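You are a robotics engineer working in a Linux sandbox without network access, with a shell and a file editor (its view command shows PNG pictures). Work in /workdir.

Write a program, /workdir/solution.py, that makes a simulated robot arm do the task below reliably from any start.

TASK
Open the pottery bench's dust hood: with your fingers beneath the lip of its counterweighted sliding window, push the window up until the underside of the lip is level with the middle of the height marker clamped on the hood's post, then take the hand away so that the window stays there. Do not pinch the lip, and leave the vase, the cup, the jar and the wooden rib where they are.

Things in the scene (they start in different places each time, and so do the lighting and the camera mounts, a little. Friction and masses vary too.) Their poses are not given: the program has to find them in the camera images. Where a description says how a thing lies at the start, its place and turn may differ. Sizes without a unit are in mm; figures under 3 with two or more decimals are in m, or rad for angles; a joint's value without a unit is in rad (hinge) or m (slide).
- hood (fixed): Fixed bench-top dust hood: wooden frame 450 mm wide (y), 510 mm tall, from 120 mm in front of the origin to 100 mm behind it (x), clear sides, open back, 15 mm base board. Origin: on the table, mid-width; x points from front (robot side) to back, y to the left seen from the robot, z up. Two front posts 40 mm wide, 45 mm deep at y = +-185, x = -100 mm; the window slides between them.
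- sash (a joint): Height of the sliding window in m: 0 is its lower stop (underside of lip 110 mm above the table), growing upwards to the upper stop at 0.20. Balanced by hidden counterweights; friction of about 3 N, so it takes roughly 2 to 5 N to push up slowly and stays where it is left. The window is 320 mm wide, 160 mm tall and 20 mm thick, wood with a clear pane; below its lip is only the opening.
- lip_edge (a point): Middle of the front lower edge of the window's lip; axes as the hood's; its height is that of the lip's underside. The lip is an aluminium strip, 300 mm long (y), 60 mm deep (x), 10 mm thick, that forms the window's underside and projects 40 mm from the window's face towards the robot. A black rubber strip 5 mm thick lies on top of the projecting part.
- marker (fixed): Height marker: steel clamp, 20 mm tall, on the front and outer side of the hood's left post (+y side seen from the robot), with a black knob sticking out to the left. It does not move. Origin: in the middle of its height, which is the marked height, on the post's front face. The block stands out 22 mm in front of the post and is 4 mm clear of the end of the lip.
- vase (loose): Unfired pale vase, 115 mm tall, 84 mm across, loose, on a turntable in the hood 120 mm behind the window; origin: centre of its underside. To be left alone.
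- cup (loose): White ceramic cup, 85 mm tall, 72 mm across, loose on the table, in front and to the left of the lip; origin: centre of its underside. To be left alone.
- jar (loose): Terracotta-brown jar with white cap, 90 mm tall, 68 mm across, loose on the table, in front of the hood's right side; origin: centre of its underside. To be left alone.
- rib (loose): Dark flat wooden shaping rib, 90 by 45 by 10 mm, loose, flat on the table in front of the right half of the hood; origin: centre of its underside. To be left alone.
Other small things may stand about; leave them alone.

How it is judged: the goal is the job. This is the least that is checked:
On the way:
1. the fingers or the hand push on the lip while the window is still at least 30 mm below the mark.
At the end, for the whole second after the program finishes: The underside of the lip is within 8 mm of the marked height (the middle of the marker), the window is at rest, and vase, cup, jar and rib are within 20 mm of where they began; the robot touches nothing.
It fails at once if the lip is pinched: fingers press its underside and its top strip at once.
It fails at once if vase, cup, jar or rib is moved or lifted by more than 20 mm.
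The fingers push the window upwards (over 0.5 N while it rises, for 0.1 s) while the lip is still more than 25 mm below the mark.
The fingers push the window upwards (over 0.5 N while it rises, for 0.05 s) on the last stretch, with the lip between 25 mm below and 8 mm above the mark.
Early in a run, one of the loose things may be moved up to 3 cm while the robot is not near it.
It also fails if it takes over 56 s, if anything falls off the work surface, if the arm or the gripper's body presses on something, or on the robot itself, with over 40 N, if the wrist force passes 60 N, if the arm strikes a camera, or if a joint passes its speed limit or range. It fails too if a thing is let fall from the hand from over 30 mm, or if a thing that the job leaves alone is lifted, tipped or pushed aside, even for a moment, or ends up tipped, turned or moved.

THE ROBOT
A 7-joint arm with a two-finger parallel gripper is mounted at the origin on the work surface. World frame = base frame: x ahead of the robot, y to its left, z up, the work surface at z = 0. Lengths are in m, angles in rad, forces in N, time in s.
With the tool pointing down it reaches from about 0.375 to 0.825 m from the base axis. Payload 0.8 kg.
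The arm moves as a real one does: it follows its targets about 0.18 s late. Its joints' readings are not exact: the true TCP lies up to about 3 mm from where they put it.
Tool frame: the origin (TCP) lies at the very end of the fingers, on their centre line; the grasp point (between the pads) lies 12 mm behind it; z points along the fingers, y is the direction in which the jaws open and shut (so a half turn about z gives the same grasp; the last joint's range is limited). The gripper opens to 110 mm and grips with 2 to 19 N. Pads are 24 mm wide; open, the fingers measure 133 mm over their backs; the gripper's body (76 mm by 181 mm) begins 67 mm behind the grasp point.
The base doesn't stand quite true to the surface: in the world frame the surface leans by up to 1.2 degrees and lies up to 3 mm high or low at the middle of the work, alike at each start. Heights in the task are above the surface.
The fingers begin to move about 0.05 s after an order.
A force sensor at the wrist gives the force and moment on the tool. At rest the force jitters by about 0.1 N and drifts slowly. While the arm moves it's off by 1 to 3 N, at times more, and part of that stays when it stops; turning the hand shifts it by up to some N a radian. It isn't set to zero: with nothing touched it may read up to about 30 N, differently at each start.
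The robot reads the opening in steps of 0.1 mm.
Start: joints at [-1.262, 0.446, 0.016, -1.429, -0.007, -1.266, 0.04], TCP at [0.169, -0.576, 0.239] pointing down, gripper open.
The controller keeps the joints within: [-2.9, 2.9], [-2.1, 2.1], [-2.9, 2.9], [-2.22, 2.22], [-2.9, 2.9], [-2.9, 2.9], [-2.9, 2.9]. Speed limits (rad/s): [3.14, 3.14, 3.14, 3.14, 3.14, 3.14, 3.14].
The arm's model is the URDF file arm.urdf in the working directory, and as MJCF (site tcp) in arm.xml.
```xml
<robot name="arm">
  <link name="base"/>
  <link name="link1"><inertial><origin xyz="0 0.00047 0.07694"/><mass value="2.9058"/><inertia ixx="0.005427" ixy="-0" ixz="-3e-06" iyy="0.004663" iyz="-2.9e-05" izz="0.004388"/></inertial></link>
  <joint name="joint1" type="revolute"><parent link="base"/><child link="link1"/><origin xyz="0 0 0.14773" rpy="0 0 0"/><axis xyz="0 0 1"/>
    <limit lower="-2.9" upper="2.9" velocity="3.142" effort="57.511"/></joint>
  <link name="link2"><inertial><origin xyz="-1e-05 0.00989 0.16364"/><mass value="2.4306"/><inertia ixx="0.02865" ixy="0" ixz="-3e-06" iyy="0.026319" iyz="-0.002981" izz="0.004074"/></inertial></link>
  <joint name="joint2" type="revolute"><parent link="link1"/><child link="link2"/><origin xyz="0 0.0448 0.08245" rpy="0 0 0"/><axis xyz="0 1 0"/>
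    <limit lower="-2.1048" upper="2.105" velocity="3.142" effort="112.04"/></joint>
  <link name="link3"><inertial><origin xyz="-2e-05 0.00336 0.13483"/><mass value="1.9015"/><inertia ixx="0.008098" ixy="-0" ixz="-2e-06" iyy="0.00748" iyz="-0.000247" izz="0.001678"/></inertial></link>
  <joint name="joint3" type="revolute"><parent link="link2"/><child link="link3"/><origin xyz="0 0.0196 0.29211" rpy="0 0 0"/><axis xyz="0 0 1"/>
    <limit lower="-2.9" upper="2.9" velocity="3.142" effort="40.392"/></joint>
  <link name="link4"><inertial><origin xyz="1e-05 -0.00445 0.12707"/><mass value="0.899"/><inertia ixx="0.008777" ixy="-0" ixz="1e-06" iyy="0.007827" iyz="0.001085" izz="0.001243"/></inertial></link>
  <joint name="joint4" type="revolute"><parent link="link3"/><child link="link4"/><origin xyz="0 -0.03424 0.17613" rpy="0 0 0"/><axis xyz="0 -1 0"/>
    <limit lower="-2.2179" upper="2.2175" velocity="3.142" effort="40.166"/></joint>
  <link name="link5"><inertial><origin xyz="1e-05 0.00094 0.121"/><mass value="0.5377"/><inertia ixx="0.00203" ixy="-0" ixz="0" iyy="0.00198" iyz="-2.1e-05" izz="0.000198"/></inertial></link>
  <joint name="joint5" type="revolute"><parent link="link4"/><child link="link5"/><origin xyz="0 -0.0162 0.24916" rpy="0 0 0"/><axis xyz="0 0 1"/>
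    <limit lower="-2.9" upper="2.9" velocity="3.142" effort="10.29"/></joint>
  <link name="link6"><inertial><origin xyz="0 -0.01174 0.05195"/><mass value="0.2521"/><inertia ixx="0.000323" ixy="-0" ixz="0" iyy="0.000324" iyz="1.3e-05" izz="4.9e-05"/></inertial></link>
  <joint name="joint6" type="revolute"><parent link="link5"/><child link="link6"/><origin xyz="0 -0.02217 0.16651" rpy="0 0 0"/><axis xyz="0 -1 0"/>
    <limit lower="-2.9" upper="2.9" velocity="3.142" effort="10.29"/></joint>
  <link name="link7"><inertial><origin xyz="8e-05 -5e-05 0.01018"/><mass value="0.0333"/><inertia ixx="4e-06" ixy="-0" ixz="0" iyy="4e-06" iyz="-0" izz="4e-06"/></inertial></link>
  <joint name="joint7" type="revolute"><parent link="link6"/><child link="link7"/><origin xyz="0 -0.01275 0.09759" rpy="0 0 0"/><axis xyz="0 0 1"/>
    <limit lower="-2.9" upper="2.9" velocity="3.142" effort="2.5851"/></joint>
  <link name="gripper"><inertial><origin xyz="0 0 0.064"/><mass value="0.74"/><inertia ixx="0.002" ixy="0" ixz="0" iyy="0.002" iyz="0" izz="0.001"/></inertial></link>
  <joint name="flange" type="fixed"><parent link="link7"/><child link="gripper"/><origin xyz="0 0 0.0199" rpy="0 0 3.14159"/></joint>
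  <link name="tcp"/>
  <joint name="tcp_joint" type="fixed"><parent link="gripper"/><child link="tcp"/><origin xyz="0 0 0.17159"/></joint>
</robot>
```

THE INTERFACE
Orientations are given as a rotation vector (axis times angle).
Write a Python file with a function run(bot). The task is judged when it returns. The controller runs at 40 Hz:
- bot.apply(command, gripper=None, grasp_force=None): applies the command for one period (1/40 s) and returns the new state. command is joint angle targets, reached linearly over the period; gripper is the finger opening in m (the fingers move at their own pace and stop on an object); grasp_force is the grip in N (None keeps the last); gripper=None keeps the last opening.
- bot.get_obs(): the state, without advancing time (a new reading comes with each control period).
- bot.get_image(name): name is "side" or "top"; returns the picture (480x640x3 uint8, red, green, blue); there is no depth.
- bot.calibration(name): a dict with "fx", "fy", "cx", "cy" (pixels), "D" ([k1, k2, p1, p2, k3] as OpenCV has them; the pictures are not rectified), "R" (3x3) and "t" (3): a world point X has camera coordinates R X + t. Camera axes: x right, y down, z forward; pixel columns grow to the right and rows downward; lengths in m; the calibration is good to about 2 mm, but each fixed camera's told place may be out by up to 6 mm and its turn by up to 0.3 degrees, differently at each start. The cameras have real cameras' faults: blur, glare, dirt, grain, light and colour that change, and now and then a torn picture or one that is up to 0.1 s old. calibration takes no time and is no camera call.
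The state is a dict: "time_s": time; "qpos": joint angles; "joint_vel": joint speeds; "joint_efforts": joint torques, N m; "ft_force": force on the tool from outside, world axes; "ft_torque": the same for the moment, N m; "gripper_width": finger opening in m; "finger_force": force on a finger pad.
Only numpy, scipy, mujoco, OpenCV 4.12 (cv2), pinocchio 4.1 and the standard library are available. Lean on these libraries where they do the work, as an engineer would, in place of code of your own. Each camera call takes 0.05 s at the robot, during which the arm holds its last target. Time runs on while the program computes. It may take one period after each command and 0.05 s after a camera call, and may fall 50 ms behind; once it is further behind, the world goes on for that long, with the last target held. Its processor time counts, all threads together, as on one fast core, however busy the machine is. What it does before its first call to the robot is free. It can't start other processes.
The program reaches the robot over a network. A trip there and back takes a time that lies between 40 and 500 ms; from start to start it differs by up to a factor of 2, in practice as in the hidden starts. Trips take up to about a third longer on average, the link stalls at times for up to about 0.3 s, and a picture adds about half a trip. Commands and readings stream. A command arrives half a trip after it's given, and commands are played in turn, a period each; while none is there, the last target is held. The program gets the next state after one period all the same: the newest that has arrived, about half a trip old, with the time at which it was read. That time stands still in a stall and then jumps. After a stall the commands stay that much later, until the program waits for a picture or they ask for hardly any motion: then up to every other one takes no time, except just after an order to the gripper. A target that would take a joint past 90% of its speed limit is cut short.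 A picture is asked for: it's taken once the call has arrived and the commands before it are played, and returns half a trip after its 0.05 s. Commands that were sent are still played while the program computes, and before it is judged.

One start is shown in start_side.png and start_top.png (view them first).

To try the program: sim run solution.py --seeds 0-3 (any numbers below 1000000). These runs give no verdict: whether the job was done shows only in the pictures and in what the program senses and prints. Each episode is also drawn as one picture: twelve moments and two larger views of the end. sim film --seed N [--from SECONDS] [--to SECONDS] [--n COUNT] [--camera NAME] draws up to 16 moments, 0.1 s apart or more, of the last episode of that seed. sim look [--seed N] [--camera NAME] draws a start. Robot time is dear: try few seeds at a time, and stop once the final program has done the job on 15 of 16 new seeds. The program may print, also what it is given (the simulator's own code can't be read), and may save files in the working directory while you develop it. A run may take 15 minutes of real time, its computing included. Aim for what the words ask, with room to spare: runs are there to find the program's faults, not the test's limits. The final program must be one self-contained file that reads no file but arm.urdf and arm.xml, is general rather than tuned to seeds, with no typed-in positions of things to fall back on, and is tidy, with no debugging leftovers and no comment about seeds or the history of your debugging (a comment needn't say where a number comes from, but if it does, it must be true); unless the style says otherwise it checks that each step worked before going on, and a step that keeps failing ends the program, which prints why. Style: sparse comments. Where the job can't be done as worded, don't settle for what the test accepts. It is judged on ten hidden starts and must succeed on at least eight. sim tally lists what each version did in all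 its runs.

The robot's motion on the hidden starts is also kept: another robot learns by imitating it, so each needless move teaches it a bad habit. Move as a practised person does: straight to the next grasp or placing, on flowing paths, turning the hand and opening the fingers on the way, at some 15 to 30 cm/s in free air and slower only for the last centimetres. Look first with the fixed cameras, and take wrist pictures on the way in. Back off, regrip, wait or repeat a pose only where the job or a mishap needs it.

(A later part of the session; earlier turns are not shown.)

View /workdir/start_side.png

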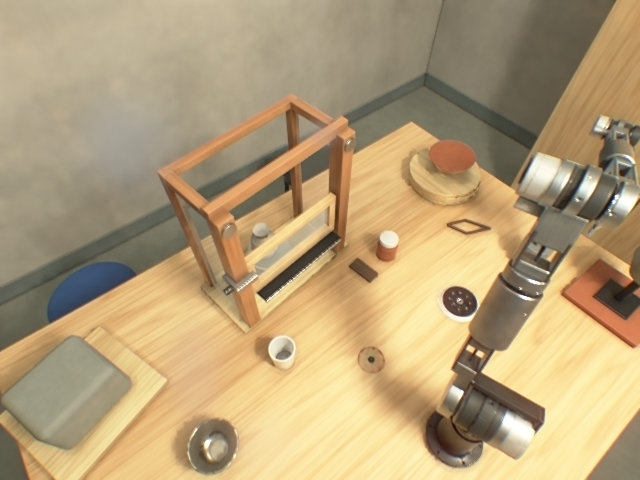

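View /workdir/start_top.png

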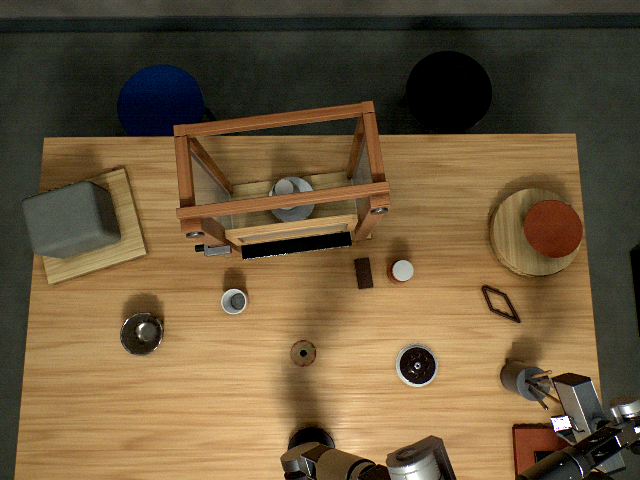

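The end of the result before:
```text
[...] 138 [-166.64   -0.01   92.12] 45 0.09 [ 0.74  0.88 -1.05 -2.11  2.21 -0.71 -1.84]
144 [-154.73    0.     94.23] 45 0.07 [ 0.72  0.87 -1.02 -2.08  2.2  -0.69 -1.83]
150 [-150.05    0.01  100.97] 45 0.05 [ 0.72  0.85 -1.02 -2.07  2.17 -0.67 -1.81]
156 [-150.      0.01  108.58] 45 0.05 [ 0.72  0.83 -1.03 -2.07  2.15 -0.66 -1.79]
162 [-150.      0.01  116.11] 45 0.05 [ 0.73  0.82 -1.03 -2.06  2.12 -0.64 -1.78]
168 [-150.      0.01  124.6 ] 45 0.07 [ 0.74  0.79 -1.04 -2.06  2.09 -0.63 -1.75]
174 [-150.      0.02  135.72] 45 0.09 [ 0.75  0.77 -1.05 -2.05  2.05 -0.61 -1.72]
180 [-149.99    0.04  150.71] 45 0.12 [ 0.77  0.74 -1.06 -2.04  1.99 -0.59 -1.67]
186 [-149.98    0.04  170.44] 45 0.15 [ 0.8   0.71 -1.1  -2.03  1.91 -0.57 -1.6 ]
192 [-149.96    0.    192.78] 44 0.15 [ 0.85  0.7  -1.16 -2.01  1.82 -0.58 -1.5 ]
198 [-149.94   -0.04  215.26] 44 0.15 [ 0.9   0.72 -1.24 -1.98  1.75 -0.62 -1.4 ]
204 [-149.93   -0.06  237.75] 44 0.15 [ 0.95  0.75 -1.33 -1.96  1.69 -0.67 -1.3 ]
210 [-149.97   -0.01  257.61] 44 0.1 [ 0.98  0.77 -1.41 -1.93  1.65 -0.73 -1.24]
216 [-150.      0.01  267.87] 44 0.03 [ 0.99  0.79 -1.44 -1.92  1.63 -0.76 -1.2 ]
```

```bash
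cd /workdir; mkdir -p dev/look; for s in $(seq 100 159); do for c in side top; do f=$(sim look --seed $s --camera $c | sed 's/picture: //'); mv "$f" dev/look/${s}_$c.png || break 2; done; done; ls dev/look | wc -l
cat > dev/reg.py <<'E'
import cv2,pickle,numpy as np,glob
sift=cv2.SIFT_create(contrastThreshold=.015);cl=cv2.createCLAHE(3,(6,6));bf=cv2.BFMatcher()
feat=lambda im:sift.detectAndCompute(cl.apply(cv2.cvtColor(im,cv2.COLOR_RGB2GRAY)),None)
D=[pickle.load(open(f'dev/cap_{k}.pkl','rb')) for k in range(8)]
out={}
for n in('side','top'):
    c=D[0]['cal'][n];K=np.array([[c['fx'],0,c['cx']],[0,c['fy'],c['cy']],[0,0,1]]);ref=[]
    for d in D:
        c=d['cal'][n];k,de=feat(d[n][0]);uv=np.array([p.pt for p in k]);r=np.c_[cv2.undistortPoints(uv[:,None],K,c['D'])[:,0],np.ones(len(uv))]@c['R'];o=-c['R'].T@c['t']
        X=o-r*(o[2]-.02)/r[:,2:];ok=(X[:,0]<.95)&(abs(X[:,1])<.8);ref.append((uv[ok],X[ok],de[ok]))
    for f in sorted(glob.glob(f'dev/look/*_{n}.png')):
        im=cv2.imread(f)[...,::-1].copy();k,de=feat(im);uv=np.array([p.pt for p in k]);A=[];B=[]
        for u,X,d in ref:
            for a,b in bf.knnMatch(d,de,2):
                if a.distance<.8*b.distance and np.linalg.norm(u[a.queryIdx]-uv[a.trainIdx])<40:A.append(X[a.queryIdx]);B.append(uv[a.trainIdx])
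        _,r,t,inl=cv2.solvePnPRansac(np.array(A),np.array(B),K,c['D'],cv2.Rodrigues(c['R'])[0],c['t'].copy().reshape(3,1),True,500,1.5)
        e=out.setdefault(int(f[9:12]),{'cal':{}});e[n]=[im];e['cal'][n]={**c,'R':cv2.Rodrigues(r)[0],'t':t.ravel()}
out.update(enumerate(D));pickle.dump(out,open('dev/all.pkl','wb'))
E
python3 dev/reg.py
cat > dev/off2.py <<'E'
from off import *
A=pickle.load(open('dev/all.pkl','rb'));T=[];R=[]
for k,d in sorted(A.items()):
    ims=[d[n][0].astype('f4')/255 for n in('side','top')]
    p,V,sh=fit_frame([d['cal'][n] for n in('side','top')],ims)
    l,dl=find_height(V,ims,lip_likeness,lip_misfits);m,dm=find_height(V,ims,marker_likeness,marker_misfits)
    hs=np.arange(95,325)*MM
    r=np.r_[parts(V[0],ims[0],l,lip_misfits),[95+lip_likeness(v,a,hs).argmax()-l*1e3 for v,a in zip(V,ims)],parts(V[0],ims[0],m,marker_misfits),[95+marker_likeness(v,a,hs).argmax()-m*1e3 for v,a in zip(V,ims)]];R.append(r)
    if len(sys.argv)>1 or sh<.65 or max(dl,dm)>.003 or abs(r[[2,6]]).max()>5:print(k,(p[:3]*1000).astype(int),round(np.degrees(p[5])),f'{sh:.2f} lip {l*1e3:.0f}',r[:4],f'mark {m*1e3:.0f}',r[4:])
    y=np.arange(255,60,-1.25)*MM;z=np.arange(330,40,-1.)*MM;v=V[0]
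    a=(sample(ims[0],v.project(grid(POST_FACE,y,z).reshape(len(y),len(z),3))).transpose(1,0,2)[...,::-1].clip(0,1)*255).astype('u1').copy()
    for x,h,c in((-.15,l,130),(-.11,l+.015,130),(-.1445,m-.01,50),(-.1445,m+.01,50),(-.127,m+.01,50),(POST_FACE,m,2)):
        i=int(round(330-1e3*(v.eye[2]+(h-v.eye[2])*(POST_FACE-v.eye[0])/(x-v.eye[0]))));a[i:i+1,c:c+12]=(0,200,0)
    cv2.putText(a,str(k),(100,15),0,.5,(255,0,0));T.append(a)
print(np.median(R,0),np.std(R,0))
T+=[T[0]*0]*(-len(T)%12);cv2.imwrite('dev/a.png',np.vstack([np.hstack(T[i:i+12]) for i in range(0,len(T),12)]))
E
OPENBLAS_NUM_THREADS=1 python3 dev/off2.py all
```

```text
120
0 [744  -2  -3] -12 0.84 lip 125 [ 0.4 -1.4  0.8 17.8] mark 250 [-0.6  0.2  1.3 -4.7]
1 [710  61  -6] 11 0.89 lip 126 [ 0.2 -0.4  0.   1. ] mark 267 [ -2.2   0.2  -0.1 -10.1]
2 [698   5   0] -10 0.87 lip 115 [ 0.2 -0.2  1.7 20.7] mark 217 [ 0.  -0.2  1.4 -4.6]
3 [ 701 -108    0] 2 0.89 lip 131 [ 0.6 -1.2  0.7 10.7] mark 240 [ 0.8 -0.2 -1.5 -4.5]
4 [763  22  -6] -11 0.81 lip 131 [-0.4  0.6 -0.2 -6.2] mark 262 [-0.2  0.6 -2.7  1.3]
5 [751  31  -5] -6 0.68 lip 105 [-0.2  2.8  0.8  7.8] mark 231 [ 0.6 -0.4 -0.7  1.3]
6 [723 -55   0] -3 0.90 lip 130 [ 0.4 -3.4  0.   0. ] mark 256 [ -0.6   0.4   1.4 -13.6]
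7 [745  58  -2] -7 0.85 lip 150 [ 2.8 -0.4 -8.3  0.7] mark 202 [ 0.  -6.  -4.3 -3.3]
100 [744  13  -3] -11 0.60 lip 135 [ -0.2   6.   -3.6 -13.6] mark 262 [ -6.   -2.6 -25.6  12.4]
101 [818  15   2] 2 0.40 lip 192 [ -0.2   5.6 -96.8  66.2] mark 271 [ -6.    0.2 -75.3 -24.3]
102 [ 367 -415    0] 32 0.98 lip 190 [  0.6   0.   -1.5 -94.5] mark 102 [ 1.4 -1.4 -4.3 -7.3]
103 [ 704 -141   10] 10 0.48 lip 86 [ 0.2 -6.   9.2  9.2] mark 168 [-6.   0.  -0.4 94.6]
104 [911 -27 -15] -14 0.52 lip 266 [  0.6  -6.   -1.3 -38.3] mark 134 [  3.8   0.  167.1   4.1]
105 [735  99  -5] 0 0.53 lip 156 [ -0.4   5.6   5.2 -60.8] mark 274 [  0.   -3.2  -1.6 -25.6]
106 [749 -44   3] 0 0.48 lip 173 [ -0.8   4.2 -16.4  34.6] mark 276 [ -2.6   2.8 -39.   14. ]
107 [750 -58   8] 2 0.49 lip 98 [  6.   -0.2 166.9   9.9] mark 138 [ -1.8   2.6   7.7 -10.3]
108 [568 -11  -4] 0 0.53 lip 277 [  0.8   2.4 -10.6 -81.6] mark 92 [-1.6  6.   2.8 23.8]
109 [757  -4 -11] -3 0.41 lip 255 [ 0.2 -0.2  0.4 69.4] mark 274 [ 0.  -5.2  0.3 -0.7]
110 [ 778 -139   -3] -10 0.51 lip 124 [  6.   -0.8  81.7 -10.3] mark 144 [  3.   6.  38. -15.]
111 [735 -86 -11] 2 0.53 lip 180 [  6.  -1.  94. -85.] mark 200 [ -6.    0.6  -6.3 -23.3]
112 [698  58   2] -13 0.71 lip 189 [ -6.  -6. -94.  14.] mark 294 [  -6.   -6. -199.   14.]
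113 [ 896 -168    1] 1 0.58 lip 101 [  1.   -2.6 141.7  76.7] mark 146 [ -1.8   2.4  10.3 159.3]
114 [801 -48  10] 2 0.50 lip 102 [-6.   0.2 -7.2 -7.2] mark 253 [ -0.2  -0.2  22.2 -16.8]
115 [733  48  15] 9 0.47 lip 95 [-2.4  1.   0.3 38.3] mark 250 [ -0.2   3.8 -98.3   8.7]
116 [765  66  10] 11 0.43 lip 183 [  0.2  -6.   -5.5 -88.5] mark 150 [-3.2  1.6 -6.4 55.6]
117 [658 392   1] 31 0.68 lip 166 [ 1.6 -5.2  4.9 44.9] mark 133 [-0.2  0.4 -1.5 93.5]
118 [704  99   4] -6 0.54 lip 160 [  6.   -0.4  10.  128. ] mark 109 [ 3.4 -4.8  4.3 85.3]
119 [692  40   0] -9 0.55 lip 165 [ 0.6 -1.6  3.4 61.4] mark 264 [  0.    1.2   9.2 -92.8]
120 [736 -45   0] 7 0.62 lip 173 [ -6.    0.8 -32.3   5.7] mark 273 [ -0.2   6.  -41.7   3.3]
121 [721   0   4] 2 0.60 lip 107 [ -6.    4.2   7.  211. ] mark 295 [   3.6   -2.6 -195.5   -1.5]
122 [985 409   0] 0 0.53 lip 147 [ -0.2  -0.4   4.8 158.8] mark 155 [  0.   -6.  -60.1 -10.1]
123 [ 353 -330    5] 17 0.53 lip 81 [  6.  -6. 119. 237.] mark 304 [  -1.4    6.  -172.    11. ]
124 [ 429 -417   -1] 0 0.51 lip 271 [   6.    -1.     7.8 -176.2] mark 232 [  -0.4    6.    -3.5 -136.5]
125 [759  42  11] -8 0.54 lip 120 [  0.6  -3.2   0.9 -15.1] mark 265 [ -3.    0.2   0.4 -18.6]
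126 [ 314 -432   -9] 32 0.55 lip 163 [  6.   -1.6 -12.3 -68.3] mark 212 [   6.     0.     0.6 -117.4]
127 [678 269   7] -1 0.51 lip 235 [ 6.  -2.2  4.2 45.2] mark 238 [ 6.  -2.2 62.1 -1.9]
128 [789  14  -9] 1 0.46 lip 297 [   0.     6.  -118.5   26.5] mark 279 [   6.     1.8 -161.8   -6.8]
129 [ 330 -449   -8] 34 0.59 lip 247 [ 0.4  2.4 -5.9  7.1] mark 235 [ -0.6   3.   -6.4 -13.4]
130 [732 -58  -3] -2 0.55 lip 242 [   6.    -0.4 -147.    74. ] mark 318 [   1.8   -2.2 -142.     6. ]
131 [686  47   1] -7 0.51 lip 174 [  1.2  -1.2   2.2 -78.8] mark 305 [ -6.    0.   -2.1 -85.1]
132 [799  46  17] 8 0.49 lip 335 [  -4.8    0.   -11.  -188. ] mark 142 [-0.8  5.  42.3  5.3]
133 [829  13   7] 2 0.64 lip 154 [-3.2 -0.2 87.7 11.7] mark 231 [ 0.4 -6.  67.7  5.7]
134 [780  24  -3] 7 0.54 lip 99 [-2.   1.4 45.7 -0.3] mark 234 [   2.6    1.8 -120.8   -7.8]
135 [543   0   0] 17 0.50 lip 135 [  6.    4.6 -23.   22. ] mark 310 [  -0.6    1.    -5.4 -215.4]
136 [ 771 -121  -21] -3 0.53 lip 206 [  -0.2    0.6   -3.6 -110.6] mark 275 [  -3.4    5.  -179.6    9.4]
137 [687   1   7] 4 0.46 lip 120 [ 0.   0.2 12.  26. ] mark 261 [-1.4  1.  -7.3 -7.3]
138 [ 935 -153    0] 1 0.58 lip 197 [-1.4 -5.6 94.1  8.1] mark 242 [ -6.    5.  -76.4 -14.4]
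139 [765  38  -7] -11 0.58 lip 173 [  0.    0.2  -4.4 150.6] mark 278 [  -6.     0.2 -149.    -9. ]
140 [767  -7   2] -9 0.61 lip 324 [   2.    -0.6 -229.     0. ] mark 182 [ -0.2   4.8 -87.4  -6.4]
141 [709 118  -2] -9 0.47 lip 134 [  0.8  -3.2   3.4 131.4] mark 325 [  3.4  -0.2 -81.9  -4.9]
142 [707 -86   0] 11 0.45 lip 146 [ -6.    0.2  -3.2 -51.2] mark 219 [  -0.4    6.     1.9 -106.1]
143 [935  77 -17] 2 0.54 lip 177 [ -4.    0.2 -63.1 143.9] mark 183 [ -0.2   0.2   9.  118. ]
144 [708 -47   8] -10 0.44 lip 148 [-6.   0.2 -8.1 61.9] mark 301 [ -6.   -1.6 -27.8   8.2]
145 [ 668 -131   -8] -14 0.51 lip 134 [  0.   -0.4   0.3 -38.7] mark 128 [ 0.2  6.  -3.9 60.1]
146 [750  45  -8] -5 0.41 lip 165 [  6.   -2.  -70.5  -9.5] mark 220 [ -0.4   3.2 -67.5  -0.5]
147 [652 392   4] 13 0.63 lip 219 [ 0.2 -6.  -0.6 65.4] mark 88 [ -1.8  -0.8  36.9 138.9]
148 [ 764 -170   -4] -32 0.59 lip 112 [ -2.8   3.6 211.9  -7.1] mark 92 [  0.2  -6.  191.8   6.8]
149 [743 -76   1] 5 0.46 lip 83 [  3.   -1.8  12.2 241.2] mark 208 [ 0.   0.  -2.9  1.1]
150 [675  73   2] -3 0.51 lip 260 [-4.6 -0.2  0.  22. ] mark 98 [  0.2  -1.  204.6  59.6]
151 [581 -35   8] 5 0.53 lip 200 [   0.6   -2.6    9.1 -104.9] mark 249 [-0.2  2.2 -0.8 75.2]
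152 [ 761 -127    3] 1 0.60 lip 338 [  -6.     2.4 -158.   -14. ] mark 108 [ -0.2   0.2   6.3 174.3]
153 [648   4   0] 8 0.60 lip 214 [-6. -5. 95. 15.] mark 272 [   0.8   -0.8 -127.9   -0.9]
154 [409  57   4] -19 0.47 lip 267 [ -6.    0.  -82.9  -7.9] mark 83 [  5.   -0.4 220.7  91.7]
155 [639 383   5] -31 0.48 lip 175 [  6.   6. -14.  42.] mark 171 [  3.   -1.6   1.9 -76.1]
156 [ 652 -142   -6] -11 0.47 lip 164 [  0.   -5.    6.4 -51.6] mark 297 [  0.    6.   -2.7 -24.7]
157 [705  57  -5] -9 0.52 lip 160 [ -6.    0.2  -3.8 -22.8] mark 219 [ -3.4   0.4   5.3 -20.7]
158 [938  74   0] 1 0.59 lip 102 [-2.4  0.2  8.3 -6.7] mark 325 [   0.     1.8   -0.6 -121.6]
159 [918 377  -6] 1 0.57 lip 223 [-1.2  1.  -0.2 -8.2] mark 104 [ -0.4   0.2 188.2  -0.8]
[ 0.2 -0.2  0.1  7.5 -0.2  0.2 -1.6 -1.7] [ 3.7  3.1 66.5 80.4  3.   3.2 84.1 63.2]
```

```bash
cd /workdir; python3 -c "
import cv2,numpy as np
a=[cv2.imread(f'dev/look/100_{n}.png') for n in('side','top')];print([x.shape for x in a]);cv2.imwrite('dev/b.png',np.hstack(a))"
```

View /workdir/dev/b.png

```text
[(480, 640, 3), (480, 640, 3)]
```

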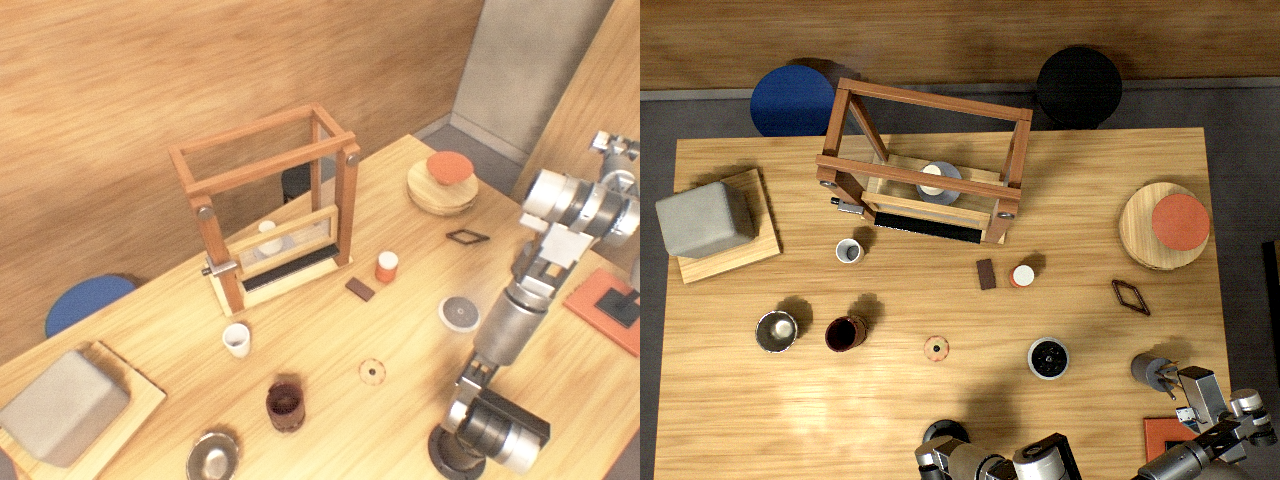

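```bash
cd /workdir; python3 - <<'E'
import pickle
A=pickle.load(open('dev/all.pkl','rb'))
for k in(100,101,102):print([(-c['R'].T@c['t']).round(2) for c in A[k]['cal'].values()])
s=open('dev/reg.py').read()
i=s.index("        _,r,t,inl");j=s.index("out.update")
s=s[:i]+'''        A=np.array(A);B=np.array(B);p=np.zeros(6)
        for sc in(10,4,2,1):
            def res(p):
                e=(View(c,np.zeros(6),p).project(A)-B)/sc;return np.r_[(e/np.sqrt(1+(e*e).sum(1))[:,None]).ravel(),p/.02]
            p=least_squares(res,p,x_scale=.01).x
        v=View(c,np.zeros(6),p)
        if f[9:12]<'104':print(len(A),(np.linalg.norm(v.project(A)-B,axis=1)<1.5).sum(),v.eye)
        e=out.setdefault(int(f[9:12]),{'cal':{}});e[n]=[im];e['cal'][n]={**c,'R':v.R,'t':v.t}
'''+s[j:]
open('dev/reg.py','w').write("from off import *\n"+s)
E
export OPENBLAS_NUM_THREADS=1; python3 dev/reg.py; python3 dev/off2.py all
```

```text
[array([-0.  ,  0.67,  0.93]), array([0.43, 0.01, 1.33])]
[array([-0.05,  0.44,  1.07]), array([ 0.67, -0.05,  1.27])]
[array([170.33, 165.43,  -0.56]), array([-26828.08,  13351.83,    784.28])]
330 97 [0.  0.4 1.1]
266 31 [0.  0.4 1.1]
200 44 [0.  0.4 1.1]
359 98 [0.1 0.4 1.1]
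251 30 [ 0.4 -0.   1.3]
135 19 [ 0.4 -0.   1.3]
112 13 [ 0.4 -0.   1.3]
234 35 [ 0.4 -0.   1.3]
0 [744  -2  -3] -12 0.84 lip 125 [ 0.4 -1.4  0.8 17.8] mark 250 [-0.6  0.2  1.3 -4.7]
1 [710  61  -6] 11 0.89 lip 126 [ 0.2 -0.4  0.   1. ] mark 267 [ -2.2   0.2  -0.1 -10.1]
2 [698   5   0] -10 0.87 lip 115 [ 0.2 -0.2  1.7 20.7] mark 217 [ 0.  -0.2  1.4 -4.6]
3 [ 701 -108    0] 2 0.89 lip 131 [ 0.6 -1.2  0.7 10.7] mark 240 [ 0.8 -0.2 -1.5 -4.5]
4 [763  22  -6] -11 0.81 lip 131 [-0.4  0.6 -0.2 -6.2] mark 262 [-0.2  0.6 -2.7  1.3]
5 [751  31  -5] -6 0.68 lip 105 [-0.2  2.8  0.8  7.8] mark 231 [ 0.6 -0.4 -0.7  1.3]
6 [723 -55   0] -3 0.90 lip 130 [ 0.4 -3.4  0.   0. ] mark 256 [ -0.6   0.4   1.4 -13.6]
7 [745  58  -2] -7 0.85 lip 150 [ 2.8 -0.4 -8.3  0.7] mark 202 [ 0.  -6.  -4.3 -3.3]
100 [745   9   1] -12 0.81 lip 125 [ 0.  -0.4 -1.6  5.4] mark 260 [-0.4  0.4 -0.5 -3.5]
101 [760  26   5] 2 0.67 lip 132 [-2.8  0.6 -2.9 14.1] mark 263 [-0.2  0.   1.7  2.7]
102 [672  25   1] -5 0.80 lip 135 [ 0.  -0.2 12.  21. ] mark 268 [-0.8  0.2  2.5 -1.5]
103 [ 669 -119    1] 9 0.57 lip 184 [  6.    0.  -54.8  13.2] mark 229 [-6.   0.2  0.1 22.1]
104 [752  71   1] -9 0.71 lip 142 [ -6.    0.6 -16.7  16.3] mark 257 [ 0.2 -0.2  0.2 14.2]
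105 [732  92   0] 0 0.82 lip 143 [ 3.2 -0.2 -8.4 12.6] mark 267 [ 0.2 -3.4  0.2 18.2]
106 [758 -54  -1] -1 0.85 lip 138 [ 2.4 -0.2 -6.  11. ] mark 227 [0.  0.2 1.5 2.5]
107 [697 -29  -2] 6 0.88 lip 114 [ 1.2 -1.6  2.2 -3.8] mark 235 [ 0.   0.2  4.1 -7.9]
108 [718  -3   0] -4 0.75 lip 124 [ 0.4 -2.  -1.  20. ] mark 240 [ 0.  -4.2 -3.4 -7.4]
109 [717  35   2] -4 0.87 lip 124 [ 0.4 -0.4  1.8  2.8] mark 214 [-1.2  0.   0.7 -3.3]
110 [742 -32   1] 0 0.87 lip 132 [ 3.  -1.  -9.8 -7.8] mark 207 [-1.   0.2  0.9  2.9]
111 [ 663 -103    3] 4 0.62 lip 169 [  6.   -0.4 -51.   27. ] mark 265 [-1.   0.4 -3.1 26.9]
112 [714  74   0] -12 0.82 lip 117 [ 0.4 -1.6  1.7 37.7] mark 266 [ 0.2 -2.6 -1.5  7.5]
113 [ 691 -117   -7] 3 0.74 lip 113 [-2.8 -5.2 -1.  19. ] mark 242 [-0.6  0.2  1.6 19.6]
114 [ 690 -124    0] 6 0.67 lip 187 [ -6.    0.2 -36.8  12.2] mark 237 [-2.6  0.2  0.9 13.9]
115 [718  27   0] 8 0.85 lip 136 [ 4.4 -0.6 -5.1 -6.1] mark 251 [ 0.2 -3.4 -4.5  6.5]
116 [685  95   4] 12 0.79 lip 139 [ 1.  -2.4 -4.9 21.1] mark 225 [-0.6  0.2  0.1 27.1]
117 [ 746 -134    3] -4 0.87 lip 139 [  0.4  -5.2 -14.9   0.1] mark 255 [ 0.2 -0.4 -1.3  4.7]
118 [737 123   0] -7 0.81 lip 120 [ 0.2 -1.   0.5 11.5] mark 254 [-0.8  0.   1.5 -3.5]
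119 [717  21   3] -9 0.75 lip 123 [-1.2  0.4 -1.  23. ] mark 244 [ 0.  0. -2.  1.]
120 [742 -68  -2] 4 0.76 lip 137 [ 0.2  0.   0.7 10.7] mark 244 [-1.4  0.4 -2.4  4.6]
121 [692  -6  -1] 2 0.87 lip 137 [  3.6  -0.6 -10.9  -2.9] mark 236 [-0.8  0.2  0.5  1.5]
122 [741 -82   0] -7 0.84 lip 156 [ 4.6 -0.6 -8.1 -2.1] mark 262 [ 2.  -0.2  0.9 -8.1]
123 [716 -64   2] -8 0.82 lip 157 [  1.   -4.4 -13.6  -8.6] mark 273 [ 2.8 -0.2  5.5  4.5]
124 [733  74  -1] 6 0.78 lip 145 [ 0.2 -1.8 -8.7 -2.7] mark 216 [-1.2  0.2  0.8 16.8]
125 [754  40  -5] -8 0.85 lip 118 [ 0.  -0.2  1.3 15.3] mark 263 [-0.2  0.2  1.3 -3.7]
126 [672 136   2] 12 0.84 lip 147 [ 1.4 -3.2 -8.4 -3.4] mark 267 [ 0.4 -2.8 -2.7 -5.7]
127 [682 -58   0] 11 0.85 lip 117 [ 0.  -0.8 12.3 33.3] mark 277 [ 0.  -2.6 -2.7 -7.7]
128 [715 -20   3] -2 0.71 lip 122 [ 0.  -0.6  1.4 14.4] mark 270 [-0.2  0.4 -0.7  2.3]
129 [716 -77   0] 10 0.66 lip 170 [ -6.    0.4 -30.3   4.7] mark 275 [-0.4  0.8 -1.8 13.2]
130 [682 -78   1] -2 0.87 lip 130 [ 1.6 -1.  15.9  2.9] mark 205 [ -0.6   0.    0.1 -12.9]
131 [697  40   0] -9 0.81 lip 126 [-0.2  0.4  0.6  6.6] mark 271 [-0.4  0.2 -0.6 -0.6]
132 [692  29   1] 9 0.88 lip 137 [ 0.4 -0.4  9.7 13.7] mark 243 [-2.4  0.   0.  -6. ]
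133 [742  33   0] 2 0.69 lip 125 [ 0.6 -0.6 14.8 -8.2] mark 264 [  0.   -0.2   2.9 -10.1]
134 [745  36   3] 7 0.90 lip 134 [ 0.   0.  -5.9  2.1] mark 258 [-0.4  0.2  0.8  4.8]
135 [716 -38   0] 12 0.77 lip 133 [ 4.8 -0.4 17.7  4.7] mark 273 [-1.   0.2  0.4 -9.6]
136 [688 -91   1] -3 0.73 lip 143 [ -6.    0.2 -30.3  -3.3] mark 275 [-1.8  0.   0.1 -9.9]
137 [698   9   1] 3 0.89 lip 130 [ 4.8 -0.4 -7.3 -2.3] mark 247 [ 0.4 -3.6 -4.4 -9.4]
138 [720  28   5] 11 0.85 lip 110 [ 0.6 -0.4 12.1  6.1] mark 252 [ 0.2 -0.2 -0.6  3.4]
139 [674  72   4] -10 0.70 lip 136 [ 0.4 -0.6 12.   8. ] mark 262 [  0.   -5.4  -3.4 -22.4]
140 [714  79   0] -7 0.75 lip 142 [ -2.  -6. -13.  14.] mark 238 [ 0.2 -0.8  1.9 16.9]
141 [696 135  -1] -8 0.85 lip 122 [-0.4  1.2  0.6 -3.4] mark 231 [ 0.4  0.   0.3 -5.7]
142 [689 -74  -2] 12 0.62 lip 172 [ -6.    0.4 -46.3  17.7] mark 260 [ -1.4   3.6 -37.7  -2.7]
143 [723 104   2] 4 0.67 lip 133 [ -1.6   0.6 -11.1  23.9] mark 226 [ 0.2 -1.4 -0.4  7.6]
144 [717 -56   7] -10 0.70 lip 123 [ 0.2 -0.4  0.3 32.3] mark 276 [ 0.   0.6  1.  12. ]
145 [684 -49  -6] -7 0.68 lip 115 [ 0.2 -2.8  1.  28. ] mark 223 [-0.8  0.   1.9 23.9]
146 [751  29  -1] -4 0.75 lip 111 [-0.2 -0.4 12.  22. ] mark 209 [ 2.2 -0.2  0.5  6.5]
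147 [739  20  -1] 1 0.90 lip 141 [  2.2   0.  -10.6   7.4] mark 210 [-1.2 -0.2  2.8  1.8]
148 [700 -10   0] 4 0.66 lip 147 [-0.2  1.   7.9  0.9] mark 293 [ -1.8   0.2   0.7 -43.3]
149 [689 -36   1] 6 0.91 lip 129 [-0.6  0.  11.  24. ] mark 239 [-3.   0.2  0.8  5.8]
150 [701  50   3] -4 0.76 lip 115 [ 2.8 -0.4 -0.7 25.3] mark 262 [ 0.   0.  -1.1 14.9]
151 [696 -81   2] 5 0.86 lip 140 [  3.2  -1.2 -19.3   9.7] mark 202 [ 0.   0.2  0.  14. ]
152 [676 -55   0] 1 0.87 lip 139 [ 3.8 -1.6 -8.9 -0.9] mark 272 [ 0.4 -1.6 -1.7 -3.7]
153 [713  52   3] 9 0.85 lip 134 [ 0.  -0.2  0.8  9.8] mark 229 [-0.6  0.2 -1.5  6.5]
154 [694  67   2] -8 0.80 lip 135 [ 0.4 -0.8 14.  11. ] mark 242 [ 0.   0.8  0.9 -2.1]
155 [710  32   0] 3 0.68 lip 143 [  0.6  -4.  -13.4  11.6] mark 219 [ 0.6 -0.6  2.1 20.1]
156 [ 654 -116   -3] -11 0.70 lip 134 [ 5.8 -0.2 -7.4 48.6] mark 274 [-0.8  0.2  2.9  5.9]
157 [700  67  -2] -8 0.77 lip 155 [ -0.4   0.  -19.1   8.9] mark 205 [-0.2  0.   1.1  3.1]
158 [719  78   0] 2 0.86 lip 130 [ 1.2 -0.6 -4.6  1.4] mark 225 [ 0.4  0.   1.5 -0.5]
159 [865 -83   0] 1 0.58 lip 292 [  0.2   1.   -1.7 -31.7] mark 325 [   6.     0.    -0.6 -129.6]
[ 0.4 -0.4 -1.   9.8 -0.2  0.   0.2  1.4] [ 2.6  1.5 14.5 12.8  1.4  1.5  4.9 19.7]
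```

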